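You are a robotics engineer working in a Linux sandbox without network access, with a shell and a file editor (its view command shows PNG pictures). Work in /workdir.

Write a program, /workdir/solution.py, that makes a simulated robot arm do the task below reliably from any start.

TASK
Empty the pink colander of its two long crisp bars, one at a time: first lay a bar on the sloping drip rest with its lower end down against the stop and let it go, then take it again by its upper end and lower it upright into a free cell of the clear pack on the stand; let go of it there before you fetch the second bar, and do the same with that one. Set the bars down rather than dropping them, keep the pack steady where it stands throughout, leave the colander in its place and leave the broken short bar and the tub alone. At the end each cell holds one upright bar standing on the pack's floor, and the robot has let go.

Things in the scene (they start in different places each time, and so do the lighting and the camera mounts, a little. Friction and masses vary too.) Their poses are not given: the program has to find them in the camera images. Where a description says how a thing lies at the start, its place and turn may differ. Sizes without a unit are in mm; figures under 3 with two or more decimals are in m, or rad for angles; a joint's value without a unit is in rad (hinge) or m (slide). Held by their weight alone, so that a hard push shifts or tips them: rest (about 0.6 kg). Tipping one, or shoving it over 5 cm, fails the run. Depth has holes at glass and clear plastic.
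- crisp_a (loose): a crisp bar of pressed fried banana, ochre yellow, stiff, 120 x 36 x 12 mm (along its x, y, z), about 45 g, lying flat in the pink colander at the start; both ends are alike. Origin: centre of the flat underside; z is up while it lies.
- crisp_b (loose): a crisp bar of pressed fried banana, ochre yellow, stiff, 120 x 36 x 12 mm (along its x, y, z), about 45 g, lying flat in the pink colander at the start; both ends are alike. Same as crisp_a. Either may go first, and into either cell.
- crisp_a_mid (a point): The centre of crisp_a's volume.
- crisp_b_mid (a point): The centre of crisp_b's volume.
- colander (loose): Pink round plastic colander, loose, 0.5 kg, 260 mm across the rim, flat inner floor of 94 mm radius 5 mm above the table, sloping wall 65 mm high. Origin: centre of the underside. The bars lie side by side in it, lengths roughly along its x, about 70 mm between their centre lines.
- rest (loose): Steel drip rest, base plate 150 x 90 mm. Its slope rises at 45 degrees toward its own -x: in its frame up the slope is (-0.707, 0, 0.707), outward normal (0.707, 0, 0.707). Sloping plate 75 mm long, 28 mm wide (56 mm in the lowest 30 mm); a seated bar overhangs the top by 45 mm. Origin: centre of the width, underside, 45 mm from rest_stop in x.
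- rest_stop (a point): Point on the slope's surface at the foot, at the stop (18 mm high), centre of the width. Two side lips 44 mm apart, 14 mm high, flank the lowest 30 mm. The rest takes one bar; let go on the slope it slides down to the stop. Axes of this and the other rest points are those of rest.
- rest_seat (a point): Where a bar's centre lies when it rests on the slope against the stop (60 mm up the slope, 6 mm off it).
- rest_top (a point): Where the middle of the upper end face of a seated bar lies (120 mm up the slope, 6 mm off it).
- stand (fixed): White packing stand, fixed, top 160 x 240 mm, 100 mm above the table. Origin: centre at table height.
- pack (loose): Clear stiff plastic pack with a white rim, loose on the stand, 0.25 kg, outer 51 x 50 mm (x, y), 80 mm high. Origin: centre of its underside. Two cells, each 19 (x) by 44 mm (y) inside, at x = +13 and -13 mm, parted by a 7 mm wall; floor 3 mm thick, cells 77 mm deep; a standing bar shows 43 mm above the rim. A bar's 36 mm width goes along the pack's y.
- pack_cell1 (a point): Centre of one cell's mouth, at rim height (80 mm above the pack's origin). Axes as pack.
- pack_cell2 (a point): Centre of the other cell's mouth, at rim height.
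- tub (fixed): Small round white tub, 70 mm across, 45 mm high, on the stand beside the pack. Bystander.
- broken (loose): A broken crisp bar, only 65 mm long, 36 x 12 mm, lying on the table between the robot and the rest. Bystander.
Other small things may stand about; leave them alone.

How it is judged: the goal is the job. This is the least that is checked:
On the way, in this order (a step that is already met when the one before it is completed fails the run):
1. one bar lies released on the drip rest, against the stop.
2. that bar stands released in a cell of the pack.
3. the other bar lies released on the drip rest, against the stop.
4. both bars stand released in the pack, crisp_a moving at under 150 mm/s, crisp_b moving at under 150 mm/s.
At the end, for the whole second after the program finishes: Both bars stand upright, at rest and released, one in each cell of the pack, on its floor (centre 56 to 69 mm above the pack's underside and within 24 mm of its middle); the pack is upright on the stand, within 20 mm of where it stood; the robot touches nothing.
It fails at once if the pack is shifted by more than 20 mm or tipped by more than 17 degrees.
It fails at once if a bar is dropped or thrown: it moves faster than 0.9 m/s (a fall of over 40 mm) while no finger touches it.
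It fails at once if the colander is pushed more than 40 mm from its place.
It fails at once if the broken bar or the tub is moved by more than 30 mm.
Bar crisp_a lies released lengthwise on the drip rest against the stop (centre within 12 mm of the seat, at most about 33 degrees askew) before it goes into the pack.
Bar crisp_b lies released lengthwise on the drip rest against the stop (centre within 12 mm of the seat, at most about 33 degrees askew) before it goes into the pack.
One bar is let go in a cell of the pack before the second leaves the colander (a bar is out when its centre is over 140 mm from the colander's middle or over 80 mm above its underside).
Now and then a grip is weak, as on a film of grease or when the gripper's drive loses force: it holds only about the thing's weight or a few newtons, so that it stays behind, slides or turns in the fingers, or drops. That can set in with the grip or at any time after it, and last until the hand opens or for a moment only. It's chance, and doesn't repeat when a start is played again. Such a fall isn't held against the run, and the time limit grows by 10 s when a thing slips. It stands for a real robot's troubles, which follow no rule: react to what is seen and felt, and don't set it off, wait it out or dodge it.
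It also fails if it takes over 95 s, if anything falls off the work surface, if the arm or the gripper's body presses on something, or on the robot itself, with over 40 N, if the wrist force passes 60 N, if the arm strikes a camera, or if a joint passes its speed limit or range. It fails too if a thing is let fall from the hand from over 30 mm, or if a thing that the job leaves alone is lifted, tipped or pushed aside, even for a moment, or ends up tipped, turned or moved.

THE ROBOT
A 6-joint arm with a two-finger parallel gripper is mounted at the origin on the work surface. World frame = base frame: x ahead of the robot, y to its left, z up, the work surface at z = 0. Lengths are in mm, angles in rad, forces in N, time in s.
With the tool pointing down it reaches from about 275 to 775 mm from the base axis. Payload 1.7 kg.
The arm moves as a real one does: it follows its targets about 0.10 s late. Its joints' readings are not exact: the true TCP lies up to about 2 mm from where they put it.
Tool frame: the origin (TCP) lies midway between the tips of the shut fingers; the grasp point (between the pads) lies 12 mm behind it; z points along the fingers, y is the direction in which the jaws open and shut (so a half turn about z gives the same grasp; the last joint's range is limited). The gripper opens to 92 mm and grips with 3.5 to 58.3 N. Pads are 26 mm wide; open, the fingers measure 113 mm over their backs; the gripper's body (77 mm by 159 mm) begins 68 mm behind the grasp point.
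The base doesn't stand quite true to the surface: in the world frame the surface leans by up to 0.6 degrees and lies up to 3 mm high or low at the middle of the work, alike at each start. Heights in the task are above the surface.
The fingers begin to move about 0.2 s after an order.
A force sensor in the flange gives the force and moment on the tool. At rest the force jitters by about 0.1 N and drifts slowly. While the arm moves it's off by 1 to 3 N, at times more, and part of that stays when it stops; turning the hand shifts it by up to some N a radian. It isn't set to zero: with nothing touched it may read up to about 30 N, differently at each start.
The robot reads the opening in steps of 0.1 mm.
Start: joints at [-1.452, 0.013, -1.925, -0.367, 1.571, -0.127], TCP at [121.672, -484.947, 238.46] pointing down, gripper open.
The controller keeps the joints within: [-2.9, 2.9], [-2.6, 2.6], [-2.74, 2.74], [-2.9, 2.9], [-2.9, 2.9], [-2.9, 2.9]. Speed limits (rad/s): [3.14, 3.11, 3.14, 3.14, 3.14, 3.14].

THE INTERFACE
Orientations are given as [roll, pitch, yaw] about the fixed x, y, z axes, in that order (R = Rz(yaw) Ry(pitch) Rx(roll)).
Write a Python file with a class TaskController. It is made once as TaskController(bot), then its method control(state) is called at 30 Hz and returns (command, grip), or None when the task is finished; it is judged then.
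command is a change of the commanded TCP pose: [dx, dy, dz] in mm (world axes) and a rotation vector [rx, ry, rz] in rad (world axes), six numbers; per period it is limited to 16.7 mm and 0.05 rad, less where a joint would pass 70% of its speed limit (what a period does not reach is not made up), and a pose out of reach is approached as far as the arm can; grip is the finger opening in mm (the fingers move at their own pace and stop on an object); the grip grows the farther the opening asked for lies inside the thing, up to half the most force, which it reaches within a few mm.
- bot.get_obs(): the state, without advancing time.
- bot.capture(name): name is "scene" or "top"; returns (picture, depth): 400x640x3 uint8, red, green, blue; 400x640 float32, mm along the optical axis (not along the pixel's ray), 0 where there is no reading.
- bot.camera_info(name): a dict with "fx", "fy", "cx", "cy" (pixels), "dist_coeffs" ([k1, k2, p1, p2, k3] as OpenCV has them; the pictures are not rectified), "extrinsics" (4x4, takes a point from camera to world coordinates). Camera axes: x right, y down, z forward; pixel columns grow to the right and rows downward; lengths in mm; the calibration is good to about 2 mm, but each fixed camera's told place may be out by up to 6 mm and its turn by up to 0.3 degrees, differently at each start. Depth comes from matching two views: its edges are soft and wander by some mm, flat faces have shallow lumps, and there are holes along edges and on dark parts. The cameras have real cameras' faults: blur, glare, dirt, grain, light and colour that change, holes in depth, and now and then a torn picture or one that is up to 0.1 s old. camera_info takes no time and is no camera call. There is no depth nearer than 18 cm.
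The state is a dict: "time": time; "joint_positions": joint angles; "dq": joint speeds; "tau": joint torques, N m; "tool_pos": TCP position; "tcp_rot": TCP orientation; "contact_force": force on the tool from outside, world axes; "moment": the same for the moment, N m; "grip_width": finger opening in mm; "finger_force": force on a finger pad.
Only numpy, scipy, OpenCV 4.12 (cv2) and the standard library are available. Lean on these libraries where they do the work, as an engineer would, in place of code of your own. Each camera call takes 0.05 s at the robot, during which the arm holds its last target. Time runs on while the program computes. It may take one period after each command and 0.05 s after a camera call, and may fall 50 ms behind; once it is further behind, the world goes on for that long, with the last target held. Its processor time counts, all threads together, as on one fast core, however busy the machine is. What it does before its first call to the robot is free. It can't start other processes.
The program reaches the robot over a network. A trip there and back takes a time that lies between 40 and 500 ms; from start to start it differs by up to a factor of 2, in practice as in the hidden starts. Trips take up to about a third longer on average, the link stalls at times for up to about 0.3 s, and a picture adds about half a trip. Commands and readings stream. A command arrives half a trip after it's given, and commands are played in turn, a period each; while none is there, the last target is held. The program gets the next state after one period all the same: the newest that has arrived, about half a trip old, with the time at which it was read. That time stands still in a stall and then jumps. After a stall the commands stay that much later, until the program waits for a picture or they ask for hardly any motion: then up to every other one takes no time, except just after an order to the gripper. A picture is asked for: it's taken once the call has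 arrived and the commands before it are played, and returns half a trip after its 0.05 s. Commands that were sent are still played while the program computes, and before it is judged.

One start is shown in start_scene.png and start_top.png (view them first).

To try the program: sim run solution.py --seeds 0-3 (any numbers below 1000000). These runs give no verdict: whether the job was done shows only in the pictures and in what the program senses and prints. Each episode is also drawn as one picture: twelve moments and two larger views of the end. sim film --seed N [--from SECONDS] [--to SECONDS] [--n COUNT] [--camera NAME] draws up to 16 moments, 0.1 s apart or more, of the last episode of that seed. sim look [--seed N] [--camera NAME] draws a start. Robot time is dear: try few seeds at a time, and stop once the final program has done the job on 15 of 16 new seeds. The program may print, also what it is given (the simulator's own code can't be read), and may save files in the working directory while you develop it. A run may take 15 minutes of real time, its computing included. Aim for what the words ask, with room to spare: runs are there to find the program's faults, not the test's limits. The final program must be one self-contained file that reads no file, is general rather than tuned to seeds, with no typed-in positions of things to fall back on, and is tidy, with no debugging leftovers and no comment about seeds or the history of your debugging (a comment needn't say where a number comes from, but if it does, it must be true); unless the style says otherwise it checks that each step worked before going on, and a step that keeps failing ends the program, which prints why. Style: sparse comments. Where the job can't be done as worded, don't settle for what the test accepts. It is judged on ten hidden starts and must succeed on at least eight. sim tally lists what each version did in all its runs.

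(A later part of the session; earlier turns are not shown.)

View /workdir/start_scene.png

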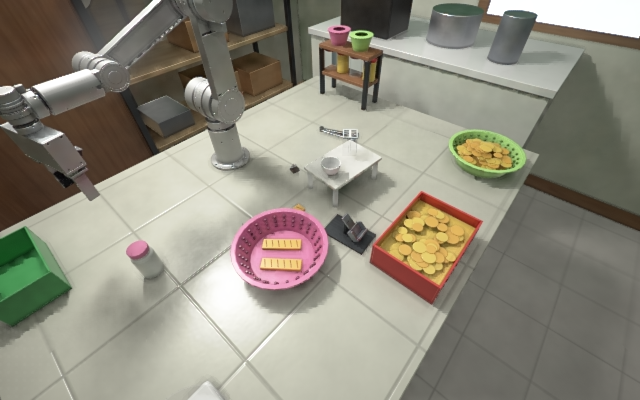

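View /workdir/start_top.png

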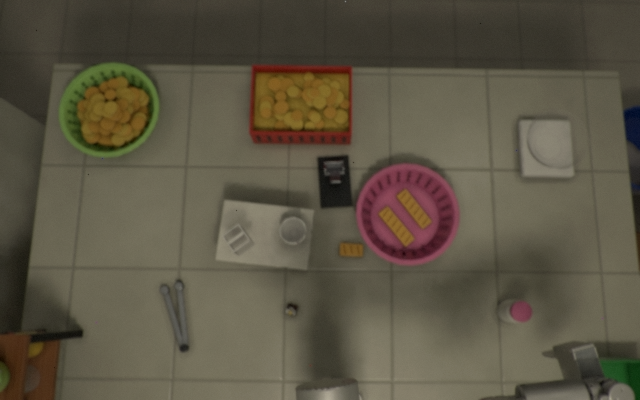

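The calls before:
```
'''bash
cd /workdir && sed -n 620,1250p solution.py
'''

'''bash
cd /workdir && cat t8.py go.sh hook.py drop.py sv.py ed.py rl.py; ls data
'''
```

```text
        grid = np.array(list(itertools.product(np.linspace(-64, 64, 17), (-12, 0, 12), (-4, 4))))
        votes = np.where(np.abs(grid[:, 0]) < BAR_HALF[0], 1, -1) / len(grid)
        pitch = np.arctan2(-last[2, 0], last[0, 0])
        options = np.array([pose(PAD_CENTRE, (0, pitch + turn, 0)) @ pose((along, 0, across))
                            for turn in np.arange(-1.5, 1.6, 0.1)
                            for along in np.arange(-64, 65, 8) for across in (-8, 0, 8)])
        points = grid @ options[:, :3, :3].transpose(0, 2, 1) + options[:, None, :3, 3]
        score = 0
        for view in views:
            tool = self.belief.arm() @ view.tool
            hidden = self.not_the_bar(view) | view.hand_outline(tool[:3, 3])
            hidden |= view.valid & ~view.yellow & (view.height > tool[2, 3] + 70)
            score += view.sample(~hidden * (2.0 * view.yellow - 1), apply(tool, points)) @ votes
        self.expect(options[np.argmax(score)], self.GRIPPED)
        if score.max() > 0.2 and self.track_bar(views, self.held, self.GRIPPED, least_seen=0.45):
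            return True
        self.expect(last, self.GRIPPED)
        return False

    def track_seated(self, views):
        self.expect_lying(self.belief.rest() @ SEAT, self.SEATED)
        lips = [apply(self.belief.rest(), CRADLE[1])]
        return self.track_bar(views, self.lying, self.LOOSE, lips) and self.is_seated()

    def stands_in(self, views, cell):
        """Whether yellow shows over a cell, as high as a bar on its floor would reach."""
        to_pack = inv(self.belief.pack()) @ self.belief.table()
        x, y, z = apply(to_pack, np.concatenate([view.points[view.valid & view.yellow] for view in views])).T
        heights = z[(abs(x - cell * CELL_X) < 11) & (abs(y) < 26) & (z > 10) & (z < 70)]
        return len(heights) > 18 and np.median(heights) < 38 and 34 < np.percentile(heights, 95) < 55

    def find_stray(self, views, least_seen):
        """Look for the bar anywhere on the work surface."""
        for view in views:
            pieces = blobs(shrink(view.yellow, 2) & view.workspace & ~self.not_the_bar(view), 20)
            clouds = [view.points[piece].astype(float) for piece in pieces]
            near = [cloud for cloud in clouds if np.linalg.norm(cloud.mean(axis=0) - clouds[0].mean(axis=0)) < 100]
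            for cloud in clouds[:1] + ([np.concatenate(near)] if len(near) > 1 else []):
                for guess, sigma in self.stray_guesses(cloud):
                    self.expect(guess, sigma)
                    if self.track_bar(views, self.lying, sigma, least_seen=least_seen):
                        return True
        return False

    @staticmethod
    def stray_guesses(points):
        """Poses for a bar whose upper face holds these points: flat on a surface, leaning, or on its edge."""
        middle = points.mean(axis=0)
        along, across, _ = np.linalg.svd(points - middle, full_matrices=False)[2]
        middle += along * np.percentile((points - middle) @ along, (2, 98)).mean()
        level = np.cross((0, 0, 1), along) / np.hypot(*along[:2])
        flat = from_axes(np.cross(level, (0, 0, 1)), -level, middle)
        support = min((0, COLANDER_FLOOR, STAND_HEIGHT), key=lambda z: abs(middle[2] - 11 - z))
        if abs(along[2]) < 0.12 and abs(middle[2] - 11 - support) < 6:
            yield at_height(flat, support + BAR_HALF[2]), [15, 8, 1, 0.006, 0.006, 0.2]
        for width in ([across] if abs(across[2]) > 0.2 else []) + [level]:
            guess = from_axes(along, width, middle)
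            guess = guess if guess[2, 2] < 0 else guess @ OTHER_FACE
            yield guess @ pose((0, 0, BAR_HALF[2])), [15, 8, 8, 0.04, 0.2, 0.2]
        yield flat @ pose((0, 0, 12), (np.pi / 2, 0, 0)), [15, 10, 10, 0.04, 0.2, 0.1]

    def is_seated(self):
        bar = inv(self.belief.rest() @ SEAT) @ self.lying()
        return bool(np.all(np.abs(bar[:3, 3]) < (7, 7, 5)) and np.abs(np.diag(bar)).min() > np.cos(0.2))

    def free_cells(self):
        return [cell for cell in (1, -1) if cell not in self.filled]

    def crowding(self, tool, opening=None):
        """How many obstacle points lie in the hand's body or, given their opening, in the fingers."""
        surface = np.array(list(itertools.product(np.arange(-60, 61, 3), (-18, -9, 0, 9, 18), (-6, 0))))
        points = np.concatenate([self.obstacles] + [apply(T, surface) for T in self.waiting])
        tool = inv(self.belief.table()) @ tool
        points = apply(inv(tool), points[np.abs(points - tool[:3, 3]).max(axis=1) < 200])
        boxes = [(HAND_ROOM, 4), (BRACKET, 5)] + [(box, 2) for box in (finger_boxes(opening) if opening else ())]
        return sum(np.count_nonzero(np.all((points > np.subtract(lo, margin)) & (points < np.add(hi, margin)), axis=1))
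                   for (lo, hi), margin in boxes)


# ---------------------------------------------------------------- motion

PERIOD = 1 / 30
SPEED, CARRY_SPEED, TURN_RATE, JOINT_RATE, ACCELERATION = 450.0, 300.0, 1.3, 2.05, 1400.0
# Link lengths, fitted to the arm's own joint and TCP readings.
SHOULDER_HEIGHT, UPPER_ARM, FOREARM, WRIST, SIDEWAYS, TOOL = 259.58, 315.61, 313.52, 199.34, 63.24, 224.01


def solve_arm(poses):
    """Joint angles for tool poses, and how far out from the base's column the first wrist joint lies."""
    poses = np.asarray(poses)
    x, y, z = (poses[:, :3, 3] - TOOL * poses[:, :3, 2]).T
    radius = np.sqrt(np.maximum(x * x + y * y - SIDEWAYS ** 2, 1))
    base = np.arctan2(y, x) - np.arctan2(SIDEWAYS, radius)
    local = Rotation.from_rotvec(np.outer(-base, (0, 0, 1))) * Rotation.from_matrix((poses @ OTHER_FACE)[:, :3, :3])
    tilt, side, spin = local.as_euler("YXZ").T
    out, up = radius - WRIST * np.cos(tilt), z + WRIST * np.sin(tilt) - SHOULDER_HEIGHT
    bend = np.arccos(np.clip((out ** 2 + up ** 2 - UPPER_ARM ** 2 - FOREARM ** 2) / (2 * UPPER_ARM * FOREARM), -1, 1))
    shoulder = np.arctan2(out, up) - np.arctan2(FOREARM * np.sin(bend), UPPER_ARM + FOREARM * np.cos(bend))
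    joints = [base, shoulder, -bend, tilt + np.pi / 2 - shoulder - bend, side + np.pi / 2, -spin]
    return np.column_stack(joints), out


def reachable(*poses):
    joints, out = solve_arm(poses)
    return bool(np.all(np.abs(joints) < (2.7, 2.4, 2.69, 2.8, 2.7, 2.75)) and np.all(joints[:, 2] < -0.35)
                and np.all(out > 125))


def to_track(T):
    """Position, yaw, roll and pitch, with the yaw on the side that the last joint can reach."""
    yaw, roll, pitch = Rotation.from_matrix((T @ OTHER_FACE)[:3, :3]).as_euler("ZXY")
    bearing = np.arctan2(T[1, 3], T[0, 3])
    return np.array([*T[:3, 3], bearing + wrap(yaw - bearing), roll, pitch])


def from_track(track):
    T = np.zeros(np.shape(track)[:-1] + (4, 4))
    T[..., :3, :3] = Rotation.from_euler("ZXY", track[..., 3:]).as_matrix()
    T[..., :3, 3], T[..., 3, 3] = track[..., :3], 1
    return T @ OTHER_FACE


def joint_steps(tracks):
    return np.abs(np.diff(solve_arm(from_track(tracks))[0], axis=0)).max(axis=1)


class Arm:
    """Motions, as generators that give one command a period."""

    def __init__(self, state):
        self.forces = deque(maxlen=18)
        self.sense(state)
        self.target = self.tool
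        self.grip = state["grip_width"]
        self.holding = False

    def sense(self, state):
        self.time, self.width, self.squeeze = state["time"], state["grip_width"], state["finger_force"]
        self.joint_speed = np.abs(state["dq"]).max()
        self.tool = pose(state["tool_pos"], Rotation.from_euler("xyz", state["tcp_rot"]).as_rotvec())
        self.forces.append(np.array(state["contact_force"]))

    def step(self, goal):
        turn = Rotation.from_matrix(goal[:3, :3] @ self.target[:3, :3].T).as_rotvec()
        command = np.concatenate([goal[:3, 3] - self.target[:3, 3], turn])
        self.target = goal
        yield command, self.grip

    def check_grip(self):
        if self.holding and self.width < BAR_WIDTH - 4:
            self.holding = False
            raise Setback("the bar is gone from the fingers")

    def wait(self, seconds, until=lambda: False):
        deadline = self.time + seconds
        while not until():
            if self.time > deadline:
                return False
            yield from self.step(self.target)
        return True

    def has_arrived(self):
        error = twist(inv(self.target) @ self.tool)
        return np.linalg.norm(error[:3]) < 3 and np.linalg.norm(error[3:]) < 0.02 and self.joint_speed < 0.04

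    def glide(self, *goals, speed=SPEED):
        """Run through the goals; each leg speeds up while the one before it slows down."""
        tracks = np.array([to_track(T) for T in (self.target, *goals)])
        legs = np.diff(tracks, axis=0)
        lengths, turns = np.linalg.norm(legs[:, :3], axis=1), np.linalg.norm(legs[:, 3:], axis=1)
        sweeps = np.array([joint_steps(np.linspace(a, b, 8)).sum() for a, b in zip(tracks, tracks[1:])])
        speed = min(speed, CARRY_SPEED if self.holding else SPEED)
        ramp = min(0.4, np.sqrt(max(lengths.max(), 250 * turns.max()) / ACCELERATION) + 0.1)
        spans = np.maximum(np.max([lengths / speed, turns / TURN_RATE, sweeps / JOINT_RATE], axis=0), ramp)
        starts = np.cumsum(spans) - spans

        def travelled(t):
            u = np.clip(t / ramp, 0, 1)
            return ramp * (u ** 3 - u ** 4 / 2) + np.maximum(t - ramp, 0)

        def path(times):
            since = times[:, None] - starts
            return tracks[0] + (travelled(since) - travelled(since - spans)) / spans @ legs

        times = np.arange(0, spans.sum() + ramp + PERIOD, PERIOD / 2)
        clock = np.append(0, np.cumsum(np.maximum(joint_steps(path(times)) / JOINT_RATE, PERIOD / 2)))
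        for goal in from_track(path(np.interp(np.arange(PERIOD, clock[-1] + PERIOD / 2, PERIOD), clock, times))):
            yield from self.step(goal)
            self.check_grip()

    def move(self, *goals, speed=SPEED):
        for _ in range(3):
            yield from self.glide(*goals, speed=speed)
            if (yield from self.wait(1.5, self.has_arrived)):
                return self.check_grip()
            yield from self.wait(1.0, lambda: self.joint_speed < 0.01)
            self.target, goals = self.tool, goals[-1:]
        raise Failure("the arm can't reach its goal")

    def feel(self, goal, speed):
        """Creep toward a goal's position; on contact ease off and return the tool's pose, else None.

        The target never leads the arm by much, which bounds the force however late the readings are.
        """
        start = self.target
        distance = np.linalg.norm(goal[:3, 3] - start[:3, 3])
        direction = (goal[:3, 3] - start[:3, 3]) / distance
        sent, deadline, base = 0.0, self.time + 3 + 2 * distance / speed, None
        while True:
            self.check_grip()
            reached = (self.tool[:3, 3] - start[:3, 3]) @ direction
            pushes = -np.array(self.forces) @ direction
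            if base is None or pushes[-1] < base + 1.2 or reached < -4:
                base = np.median(pushes)
            if reached > -4 and pushes[-2:].mean() > base + 2.5 or self.time > deadline:
                contact = self.tool
                yield from self.step(pose(direction * (reached - 0.4)) @ start)
                return contact
            if reached > distance - 2:
                return None
            sent = max(sent, min(sent + speed * PERIOD, reached + 1.5 + 0.25 * speed, distance))
            yield from self.step(pose(direction * sent) @ start)

    def close(self):
        self.grip = BAR_WIDTH - 10
        yield from self.wait(1.5, lambda: self.width < BAR_WIDTH + 1)
        yield from self.wait(0.1)
        if abs(self.width - BAR_WIDTH) > 2.5:
            raise Setback("the fingers didn't close on the bar's width")
        if not (yield from self.wait(0.3, lambda: self.squeeze > 12)):
            raise Setback("the grip is too weak")
        self.holding = True

    def open(self, width):
        self.holding, self.grip = False, width
        if not (yield from self.wait(2.0, lambda: self.width > width - 6)):
            raise Failure("the fingers don't open")


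# ---------------------------------------------------------------- the job

OPENING = 58.0
CRUISE = 265.0  # TCP height of the empty hand, clear of a bar that stands in the pack
HOVER = 52.0  # height over the rim of a held bar's lower end, clear of the other bar
NUDGES = [(0, 0), (0, 0), (3.5, 0), (-3.5, 0), (0, 4), (0, -4)]  # tried in turn when a bar meets the rim
MAX_SETBACKS = 5


def side_grasp(along, lean):
    """The tool in the bar's frame: from above, leaning toward the upper end, tips 2 mm over the support."""
    return pose((along, 0, BAR_HALF[2] - 2 - PAD_HALF_WIDTH * abs(np.sin(lean))), (0, lean, 0))


def end_grasp(lean):
    """The tool in the bar's frame: over the upper end, leaning off the bar's line."""
    return pose((-42, 0, 0), (0, np.pi / 2 - lean, 0)) @ pose(-PAD_CENTRE)


def on_slope(up, off, steeper=0.0):
    """A bar in the rest's frame, its lowest edge up the slope and off it, tilted about that edge."""
    up = up + 2 * BAR_HALF[2] * np.sin(steeper)
    return SLOPE @ pose((-up, 0, -off), (0, -steeper, 0)) @ pose(-BAR_HALF * (1, 0, 1))


class TaskController:
    """Each step of the job is a generator that returns the next step."""

    def __init__(self, bot):
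        self.bot = bot
        self.cameras = [Camera(name, bot.camera_info(name)) for name in ("top", "scene")]
        self.scene = Scene()
        self.arm = None
        self.views = None
        self.height_felt = False
        self.pack_touched = False
        self.job = self.run()

    def control(self, state):
        if self.arm is None:
            self.arm = Arm(state)
        self.arm.sense(state)
        try:
            return next(self.job, None)
        except Failure as why:
            print(f"Stopped at {state['time']:.1f} s: {why}")
            return None

    def look(self, count=1):
        self.views = []
        for camera in self.cameras:
            frames = [self.bot.capture(camera.name) for _ in range(count)]
            self.arm.sense(self.bot.get_obs())
            self.views.append(View(camera, frames, self.scene.belief, self.arm.tool, self.arm.width))
        return self.views

    def confirm(self, check):
        """Look, and look once more if the check fails: a picture may be torn or stale."""
        return check(self.look()) or check(self.look(2))

    def run(self):
        self.survey()
        for _ in range(2):
            yield from self.pack_one_bar()
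        print(f"Both bars stand in the pack at {self.arm.time:.1f} s.")

    def survey(self):
        for _ in range(3):
            self.scene = Scene()
            try:
                return self.scene.survey(self.look(3))
            except Setback as why:
                reason = why
        raise Failure(reason)

    def pack_one_bar(self):
        scene = self.scene
        scene.expect(scene.waiting.pop(0), Scene.FLAT)
        step, setbacks = self.pick, 0
        if not scene.track_bar(self.views, scene.lying, Scene.FLAT):
            step = self.search
        while step:
            try:
                step = yield from step()
            except Setback as why:
                setbacks += 1
                print(f"Setback at {self.arm.time:.1f} s: {why}")
                if setbacks > MAX_SETBACKS:
                    raise Failure(f"too many setbacks, the last being that {why}")
                step = self.lay if self.arm.holding else self.search

    def route(self, goal, height):
        """Waypoints over to a goal at a safe height, keeping clear of the arm's base."""
        here = self.arm.target
        if np.linalg.norm(goal[:2, 3] - here[:2, 3]) < 40:
            height = max(here[2, 3], goal[2, 3])
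        start, end = (to_track(at_height(T, max(T[2, 3], height))) for T in (here, goal))
        tracks = [start] if here[2, 3] < height - 30 else []
        middle = (start + end) / 2
        if np.linalg.norm(middle[:2]) < 380 and np.linalg.norm(end[:2] - start[:2]) > 200:
            middle[:2] *= 380 / np.linalg.norm(middle[:2])
            tracks.append(middle)
        if goal[2, 3] < height - 5:
            tracks.append(end)
        return [from_track(track) for track in tracks] + [goal]

    def clear_height(self, goal, below):
        """The TCP height at which the hand, and what hangs below it, clears all on the way to a goal."""
        start, end = self.arm.target[:2, 3], goal[:2, 3]
        points = self.scene.obstacles
        share = np.clip((points[:, :2] - start) @ (end - start) / max((end - start) @ (end - start), 1), 0, 1)
        distance = np.linalg.norm(points[:, :2] - start - share[:, None] * (end - start), axis=1)
        tops = np.where(points[:, 2] > RIM_HEIGHT - 20, RIM_HEIGHT + 45, points[:, 2])
        needed = np.concatenate([tops[distance < 85] + below, tops[distance < 150] - 40, np.zeros(10)])
        return np.sort(needed)[-10] + 15

    def measure_held(self):
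        """Measure the bar in the hand; return by how much its lower end has moved there."""
        scene, tip = self.scene, BAR_HALF * (1, 0, 0)
        before = apply(scene.in_hand(), tip)
        found = self.confirm(scene.track_held)
        self.arm.check_grip()
        if not found:
            raise Setback("the bar can't be made out in the hand")
        return np.linalg.norm(apply(scene.in_hand(), tip) - before)

    def choose_grasp(self):
        """The best grasp across the bar's width that leaves room for the hand, here and at the rest."""
        scene, rest = self.scene, self.scene.belief.rest()
        bar = scene.lying()
        bar = bar if bar[2, 2] < 0 else bar @ OTHER_FACE
        if abs(bar[2, 0]) > 0.9:
            raise Failure("the bar stands on end outside a cell's floor")
        if abs(bar[2, 1]) > 0.7:
            raise Failure("the bar lies on its edge, where it can't be taken across its width")
        options = []
        for end, along, lean, opening in itertools.product(
                (bar, bar @ OTHER_END), (-10, -25, -40, 10), (0.2, 0, 0.4, 0.7, 1.1), (OPENING, 47.0)):
            grasp = side_grasp(along, lean)
            tool = end @ grasp
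            cost = (abs(wrap(to_track(tool)[3] - to_track(rest @ SEAT)[3])) + 0.2 * abs(along + 10)
                    + 12 * abs(lean - 0.2) + 0.3 * (OPENING - opening) + 10 * (1 + tool[2, 2]))
            if tool[2, 2] < -0.6:
                options.append((cost, end, grasp, opening))
        best = (np.inf, None)
        for cost, end, grasp, opening in sorted(options, key=lambda option: option[0]):
            laid, hover = rest @ SEAT @ grasp, rest @ on_slope(22, 32) @ grasp
            if cost < best[0] and reachable(end @ grasp, laid, hover):
                crowding = scene.crowding(end @ grasp, opening) + scene.crowding(laid)
                if crowding < 30 and cost + crowding < best[0]:
                    best = (cost + crowding, (end, grasp, opening))
        if best[1] is None:
            raise Failure("there is no room for the hand around the bar")
        return best[1]

    def pick(self):
        arm, scene, belief = self.arm, self.scene, self.scene.belief
        bar, grasp, arm.grip = self.choose_grasp()

        def lifted(height):
            return inv(belief.arm()) @ bar @ pose((0, 0, -height)) @ grasp

        above = lifted(85)
        yield from arm.glide(*self.route(above, self.clear_height(above, 20)), lifted(19))
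        yield from arm.wait(1.5, lambda: np.linalg.norm(arm.tool[:3, 3] - arm.target[:3, 3]) < 8)
        contact = yield from arm.feel(lifted(4), 24)
        if contact is None:
            contact = yield from arm.feel(lifted(-1 if self.height_felt else -10), 13)
        elif np.linalg.norm(contact[:3, 3] - lifted(0)[:3, 3]) > 7:
            raise Setback("the fingers met something above the bar")
        if contact is not None and not self.height_felt:
            tip = apply(contact, (PAD_HALF_WIDTH * np.sign(contact[2, 0]) * -1, 0, 0))
            self.height_felt = belief.update(
                lambda x: (apply(inv(belief.table(x)) @ belief.arm(x), tip)[2:] - COLANDER_FLOOR) / 0.6, GATE)
        if contact is not None:
            yield from arm.glide(pose((0, 0, 1.5)) @ arm.target)
        yield from arm.close()
        scene.expect(inv(grasp), [1.5 if scene.filled else 5, 0.3, 1.5, 0.01, 0.02, 0.008])
        raised = pose(-30 * bar[:3, 2]) @ arm.target
        yield from arm.glide(raised, at_height(raised, max(raised[2, 3], 110)), speed=250)
        return self.lay

    def lay(self):
        arm, scene, belief = self.arm, self.scene, self.scene.belief

        def tool_at(up, off, steeper):
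            return scene.tool_for(belief.rest() @ on_slope(up, off, steeper))

        def least_steep():
            for steeper in np.arange(0, 0.65, 0.1):
                laid = tool_at(3, 0, steeper)
                if reachable(laid, tool_at(22, 32, steeper)) and -laid[2, 2] > 0.55:
                    return steeper
            raise Failure("the bar has turned too far in the hand to be laid on the rest")

        # With the hand tipped toward the robot both cameras see the bar.
        for height, tilt in ((160, 0.5), (220, 0.2)):
            show = belief.rest() @ pose((10, 0, height), (0, -tilt, 0)) @ OTHER_FACE
            yield from arm.move(*self.route(show, self.clear_height(show, 90)))
            if self.confirm(scene.track_held):
                break
            arm.check_grip()
        else:
            raise Failure("the bar can't be made out in the hand")
        # A bar that hangs steeply in the fingers goes in foot first and is then leant back.
        last = least_steep()
        forward, _, rise = (inv(belief.rest()) @ scene.held(None, arm.target))[:3, 0]
        first = np.clip(np.arctan2(-rise, forward) - np.pi / 4, last, np.pi / 4)
        yield from arm.move(tool_at(22, 35, first))
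        scene.track_bar(self.look(), scene.held, Scene.GRIPPED, least_seen=0.4)
        pivot = [tool_at(7, 5, angle) for angle in np.linspace(first, last, 1 + int(np.ceil((first - last) / 0.25)))]
        yield from arm.glide(tool_at(9, 20, first), *pivot, speed=90)
        yield from arm.feel(tool_at(1, -3.5, last), 9)
        yield from arm.open(OPENING)
        yield from arm.glide(pose(-18 * (belief.rest() @ SEAT)[:3, 2]) @ arm.target)
        return self.take

    def take(self):
        arm, scene, belief = self.arm, self.scene, self.scene.belief
        seat = belief.rest() @ SEAT
        grasps = [end_grasp(lean) for lean in (0, 0.15, 0.3, 0.45, 0.6)]
        grasp = next((grasp for grasp in grasps if scene.crowding(seat @ grasp) < 10
                      and reachable(seat @ grasp, belief.rest() @ on_slope(30, 45) @ grasp)), None)
        if grasp is None:
            raise Failure("the bar's upper end can't be reached")
        ready = inv(belief.arm()) @ belief.rest() @ on_slope(22, 30) @ grasp
        if np.linalg.norm(ready[:3, 3] - arm.target[:3, 3]) < 90:
            between = (to_track(arm.target) + to_track(ready)) / 2 + (0, 0, 15, 0, 0, 0)
            yield from arm.move(from_track(between), ready)
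        else:
            yield from arm.move(*self.route(pose(seat[:3, :3] @ (-20, 0, -70)) @ ready, CRUISE), ready)
        if not self.confirm(scene.track_seated):
            raise Setback("the bar doesn't lie against the stop")
        if self.pack_touched:
            scene.track_pack(self.views)
        bar = scene.lying()
        yield from arm.move(inv(belief.arm()) @ bar @ grasp, speed=120)
        yield from arm.close()
        scene.expect(inv(grasp), [1.5, 0.3, 1.5, 0.01, 0.025, 0.008])
        yield from arm.move(*[pose(bar[:3, :3] @ shift) @ arm.target for shift in ((-8, 0, -8), (-30, 0, -45))], speed=200)
        if self.measure_held() > 14:
            raise Setback("the bar has slipped in the fingers")
        upright = to_track(at_height(arm.target, RIM_HEIGHT + HOVER + 90))
        upright[:2] *= max(1, 510 / np.linalg.norm(upright[:2]))
        upright[4:] = 0
        return lambda: self.insert(from_track(upright))

    def plan_insertion(self):
        """The cell, and the held bar's pose on its floor in the pack's frame."""
        scene, pack = self.scene, self.scene.belief.pack()
        eye = apply(inv(pack), scene.belief.camera(self.cameras[1])[:3, 3])
        options = []
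        for cell, face in itertools.product(scene.free_cells(), (np.eye(4), OTHER_FACE)):
            tool = scene.tool_for(pack @ standing(cell) @ face)
            local = inv(pack) @ tool
            lean_to_other = cell * local[0, 2]
            tips = local[2, 3] - PAD_HALF_WIDTH * abs(local[2, 0])
            if (tips > 2 and lean_to_other > -0.72 and lean_to_other < (0.17 if scene.filled else 0.72)
                    and reachable(tool, pose((0, 0, CELL_DEPTH + HOVER)) @ tool) and scene.crowding(tool) < 10):
                # The first bar goes where the same grasp will suit the second, else nearer the scene camera.
                cost = abs(to_track(tool)[3] - to_track(self.arm.target)[3])
                cost += 0.1 * (cell * eye[0] < 0) + 0.2 * (lean_to_other < -0.1)
                options.append((cost, cell, standing(cell) @ face))
        if not options:
            raise Setback("the bar sits too askew in the fingers to go into the pack")
        return min(options, key=lambda option: option[0])[1:]

    def insert(self, *way):
        arm, scene, belief = self.arm, self.scene, self.scene.belief
        cell, goal = self.plan_insertion()

        def over_rim(height):
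            return scene.tool_for(belief.pack() @ pose((0, 0, CELL_DEPTH + height)) @ goal)

        yield from arm.move(*way, over_rim(HOVER))
        for _ in range(4):
            if self.measure_held() < 5:
                break
            cell, goal = self.plan_insertion()
            yield from arm.move(over_rim(HOVER), speed=150)
        else:
            raise Setback("the bar keeps moving in the fingers")
        centred, self.pack_touched = goal, True
        for attempt, nudge in enumerate(NUDGES):
            goal = pose((*nudge, 0)) @ centred
            if any(nudge):
                yield from arm.move(at_height(arm.target, over_rim(5)[2, 3]), over_rim(5), speed=60)
            else:
                yield from arm.glide(over_rim(HOVER - 15), over_rim(5), speed=130)
            if (yield from arm.feel(over_rim(-7), 18)) is None:
                break
            print(f"The bar met the rim at {arm.time:.1f} s.")
            if attempt == 0:
                yield from arm.move(over_rim(HOVER), speed=150)
                if self.measure_held() > 5:
                    return self.insert
        else:
            yield from arm.move(over_rim(HOVER), speed=150)
            raise Setback("the bar won't go into the cell")
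        belief.block("pack")[:2] += belief.pack()[:2, :2] @ nudge
        goal = centred
        yield from arm.glide(over_rim(4.5 - CELL_DEPTH), speed=100)
        yield from arm.feel(over_rim(-6 - CELL_DEPTH), 11)
        yield from arm.open(OPENING - 4)
        yield from arm.move(at_height(arm.target, CRUISE), speed=250)
        if not self.confirm(lambda views: scene.stands_in(views, cell)):
            raise Setback("the bar doesn't stand in its cell")
        scene.filled.append(cell)
        return None

    def search(self):
        """Find the bar, moving the hand out of the cameras' way if need be; tell which step comes next."""
        arm, scene = self.arm, self.scene
        yield from arm.open(OPENING)
        yield from arm.move(pose((0, 0, 30)) @ arm.target)
        bearing = np.arctan2(arm.target[1, 3], arm.target[0, 3])
        for aside in (0, 0.7, -0.9, 1.3):
            if aside:
                angle = np.clip(bearing + aside, -1.4, 1.4)
                spot = from_track(np.array([420 * np.cos(angle), 420 * np.sin(angle), CRUISE + 20, angle, 0, 0]))
                yield from arm.move(*self.route(spot, CRUISE))
            views = self.look(2 if aside else 1)
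            if aside:
                scene.belief.loosen("rest", [4, 4, 0.06])
                scene.track_rest(views)
                scene.track_pack(views)
            for cell in scene.free_cells():
                if scene.stands_in(views, cell):
                    scene.filled.append(cell)
                    return None
            if scene.track_seated(views):
                return self.take
            if scene.find_stray(views, 0.9 if aside else 1.2):
                return self.pick
        raise Failure("the bar can't be found")
```

```text
from rl import *
import sys,time
for arg in sys.argv[1:]:
    n,ks=arg.split(':'); L=log(n)
    for k in map(int,ks.split(',')):
        sc,vs=restore(L,k); t=time.process_time(); ok=sc.find_stray(vs,0.9); T=S.inv(sc.belief.table())@sc.lying()
        print(n,k,ok,T[:3,3],T[2,:3],'chi %.1f'%getattr(sc.belief,'chi_square',-1),'%.2fs'%(time.process_time()-t))
#!/bin/bash
# usage: go.sh seeds ; runs solution.py with the recorder appended
cd /workdir; cat solution.py hook.py $3 > dev.py; sed -i "s/^_STOP = 200/_STOP = ${2:-200}/" dev.py
sim run dev.py --seeds $1 | tee last.txt
awk '/^seed /{s=$2; sub(":","",s)} /LOG /{system("rm -rf data/r"s"; mv "$2" data/r"s)}' last.txt


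# ---- development recorder
import pickle as _pk, time as _tm, copy as _cp
np.set_printoptions(precision=3, suppress=True, linewidth=170)
_LOG = {'states': [], 'looks': [], 'fits': [], 'events': []}
_now = [0.0]
_STOP = 200
def _say(*a):
    _LOG['events'].append('%.2f ' % _now[0] + ' '.join(str(x) for x in a))
_fit = View.fit
def fit(self, shape, guess, sigma, channel, hidden, scales):
    s = _fit(self, shape, guess, sigma, channel, hidden, scales)
    n = {id(BAR): 'bar', id(RIM): 'rim', id(PLATE): 'plate', id(PACK): 'walls'}[id(shape)]
    st = inv(self.belief.camera(self.camera)) @ guess
    _say('  fit', n, self.camera.name, None if s is None else 'match %.2f seen %.2f d %s sd %s' % (s.match, s.seen, twist(inv(st) @ s.T), (np.diag(s.whiten.T @ s.whiten) ** -.5)))
    _LOG['fits'].append((len(_LOG['looks']) - 1, self.camera.name, n, st if s is None else s.T, np.packbits(hidden), 0, s is not None))
    return s
View.fit = fit
_up = Belief.update
def update(self, residual, gate=np.inf):
    r = _up(self, residual, gate)
    if gate < np.inf: _say('  chi %.1f' % self.chi_square, 'bar', self.block('bar'), 'arm', self.block('arm'), 'pack', self.block('pack'))
    return r
Belief.update = update
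_feel = Arm.feel
def feel(self, goal, speed):
    p = self.target[:3, 3]; t = _now[0]; d = goal[:3, 3] - p
    r = yield from _feel(self, goal, speed)
    _say('feel from t=%.2f' % t, '%.1f' % np.linalg.norm(d), None if r is None else '%.2f %s' % ((r[:3, 3] - p) @ d / np.linalg.norm(d), r[:3, 3]))
    return r
Arm.feel = feel
_glide = Arm.glide
def glide(self, *goals, speed=SPEED):
    _say('glide', [to_track(g).round(2).tolist() for g in goals][-1], len(goals))
    yield from _glide(self, *goals, speed=speed)
Arm.glide = glide
class _Bot:
    def __init__(s, b): s.b = b; s.frames = []
    def camera_info(s, n): _LOG[n] = s.b.camera_info(n); return _LOG[n]
    def get_obs(s):
        o = s.b.get_obs(); _now[0] = o['time']; return o
    def capture(s, n):
        f = s.b.capture(n); s.frames.append((n, (f[0], np.uint16(np.clip(f[1] * 16, 0, 65535))))); return f
_TC = TaskController
class TaskController(_TC):
    def __init__(s, bot):
        _TC.__init__(s, _Bot(bot))
    def look(s, count=1):
        s.bot.frames = []
        v = _TC.look(s, count)
        sc = {k: x for k, x in s.scene.__dict__.items() if k not in ('belief', 'waiting', 'filled')}
        sc.update(waiting=list(s.scene.waiting), filled=list(s.scene.filled))
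        _LOG['looks'].append(dict(t=_now[0], frames=s.bot.frames, tools=[x.tool for x in v], widths=[x.opening for x in v], mean=s.scene.belief.mean.copy(), cov=s.scene.belief.cov.copy(), scene=sc))
        _say('look', len(_LOG['looks']) - 1)
        return v
    def control(s, st):
        _now[0] = st['time']
        try:
            r = _TC.control(s, st)
        except Exception:
            import traceback; print(traceback.format_exc()); r = None
        if st['time'] > _STOP: r = None
        if st['time'] > 90.5 and not hasattr(s, 'saved') and r is not None:
            s.saved = 1; s.dump()
        _LOG['states'].append((st, None if r is None else r[0], s.arm.grip, s.arm.target))
        if r is None: s.dump()
        return r
    def dump(s):
        if True:
            name = 'data/run_%d_%d' % (_tm.time() % 1e6, abs(_LOG['top']['extrinsics'][0, 3]) * 1000)
            import os; os.makedirs(name)
            for i, l in enumerate(_LOG['looks']): _pk.dump(l, open('%s/%d.pkl' % (name, i), 'wb'))
            _pk.dump(dict(_LOG, looks=len(_LOG['looks'])), open(name + '/log.pkl', 'wb')); print('LOG', name)
for _n in ('pick', 'lay', 'take', 'insert', 'search', 'put_back'):
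    if hasattr(_TC, _n):
        def _w(f, n):
            def g(s, *a):
                _say('==', n)
                return (yield from f(s, *a))
            return g
        setattr(TaskController, _n, _w(getattr(_TC, _n), _n))
import random as _r
_TD = TaskController
class TaskController(_TD):
    plan = None; n = 0; until = -1
    def lay(s):
        if s.n % 2 == 0 and s.plan is None: s.plan = _now[0] + _r.uniform(-0.2, 2.8)
        return (yield from _TD.lay(s))
    def insert(s, *a):
        if s.n % 2 == 1 and s.plan is None: s.plan = _now[0] + _r.uniform(0.2, 3.0)
        return (yield from _TD.insert(s, *a))
    def control(s, st):
        r = _TD.control(s, st)
        if s.plan and st['time'] > s.plan:
            s.plan = None; s.n += 1; s.until = st['time'] + 0.3; print('DROP at %.1f' % st['time'], st['tool_pos'])
        if r is not None and st['time'] < s.until: r = (r[0], 44.0)
        return r
MAX_SETBACKS = 12
from rl import *
import sys
rows=[]
for arg in sys.argv[1:]:
    n,ks=arg.split(':'); L=log(n); cams={c:S.Camera(c,L[c]) for c in('top','scene')}
    for k in map(int,ks.split(',')):
        sc,vs=restore(L,k); v=vs[0]
        b=S.blobs(v.yellow&v.workspace&~sc.not_the_bar(v),15) or S.blobs(vs[1].yellow&vs[1].workspace&~sc.not_the_bar(vs[1]),15)
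        if not S.blobs(v.yellow&v.workspace&~sc.not_the_bar(v),15): v=vs[1]
        p=np.median(v.points[b[0]],0) if b else np.array([520,0,0.])
        for v in vs:
            c=np.clip(np.int32(v.pixels(p[None].astype(float))[0])-60,0,(520,280)); w=np.s_[c[1]:c[1]+120,c[0]:c[0]+120]
            o=cv2.resize(np.uint8(np.clip(v.colour[w]*150,0,255))[...,::-1],None,fx=3.5,fy=3.5,interpolation=cv2.INTER_CUBIC)
            f=[x for x in L['fits'] if x[0]==k and x[1]==v.camera.name and x[2]=='bar']
            if f:
                T=f[-1][3]; m=np.einsum("fk,fk->f", S.inv(T)[:3, 3] - S.BAR.quads[:, 0], S.BAR.normals) > 0
                cv2.polylines(o,np.int32((v.camera.project(S.apply(T,S.BAR.quads[m]))-c+.5)*3.5*16-8),True,(255,0,0),1,cv2.LINE_AA,4)
            cv2.putText(o,'s%s k%d t%.1f'%(n,k,L['looks'][k]['t']),(3,14),0,.5,(255,255,0),1); rows.append(o)
while len(rows)%4: rows.append(0*rows[0])
cv2.imwrite('pics/a.png',np.vstack([np.hstack(rows[i:i+4]) for i in range(0,len(rows),4)]))
class Ed:
    def __init__(s,f='solution.py'): s.f=f; s.s=open(f).read()
    def rep(s,a,b):
        assert s.s.count(a)==1,(a,s.s.count(a)); s.s=s.s.replace(a,b)
    def span(s,a,b,new):
        i=s.s.index(a); j=s.s.index(b,i) if b else len(s.s); s.s=s.s[:i]+new+s.s[j:]
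    def save(s): open(s.f,'w').write(s.s)
import pickle,numpy as np,cv2,copy
import solution as S
np.set_printoptions(precision=3,suppress=True,linewidth=170)
def log(n):
    L=pickle.load(open('data/r%s/log.pkl'%n,'rb')); L['looks']=[pickle.load(open('data/r%s/%d.pkl'%(n,i),'rb')) for i in range(L['looks'])]; return L
def restore(L,k):
    l=L['looks'][k]; sc=S.Scene(); sc.__dict__.update(copy.deepcopy(l['scene'])); sc.belief.mean=l['mean'].copy(); sc.belief.cov=l['cov'].copy()
    vs=[S.View(S.Camera(n,L[n]),[(f[0],np.float32(f[1])/16) for c,f in l['frames'] if c==n],sc.belief,l['tools'][i],l['widths'][i]) for i,n in enumerate(('top','scene'))]
    return sc,vs
r0
r10
r11
r12
r13
r14
r4
r5
r6
s0.pkl
s1.pkl
s2.pkl
s3.pkl
s4.pkl
s5.pkl
s6.pkl
s7.pkl
```

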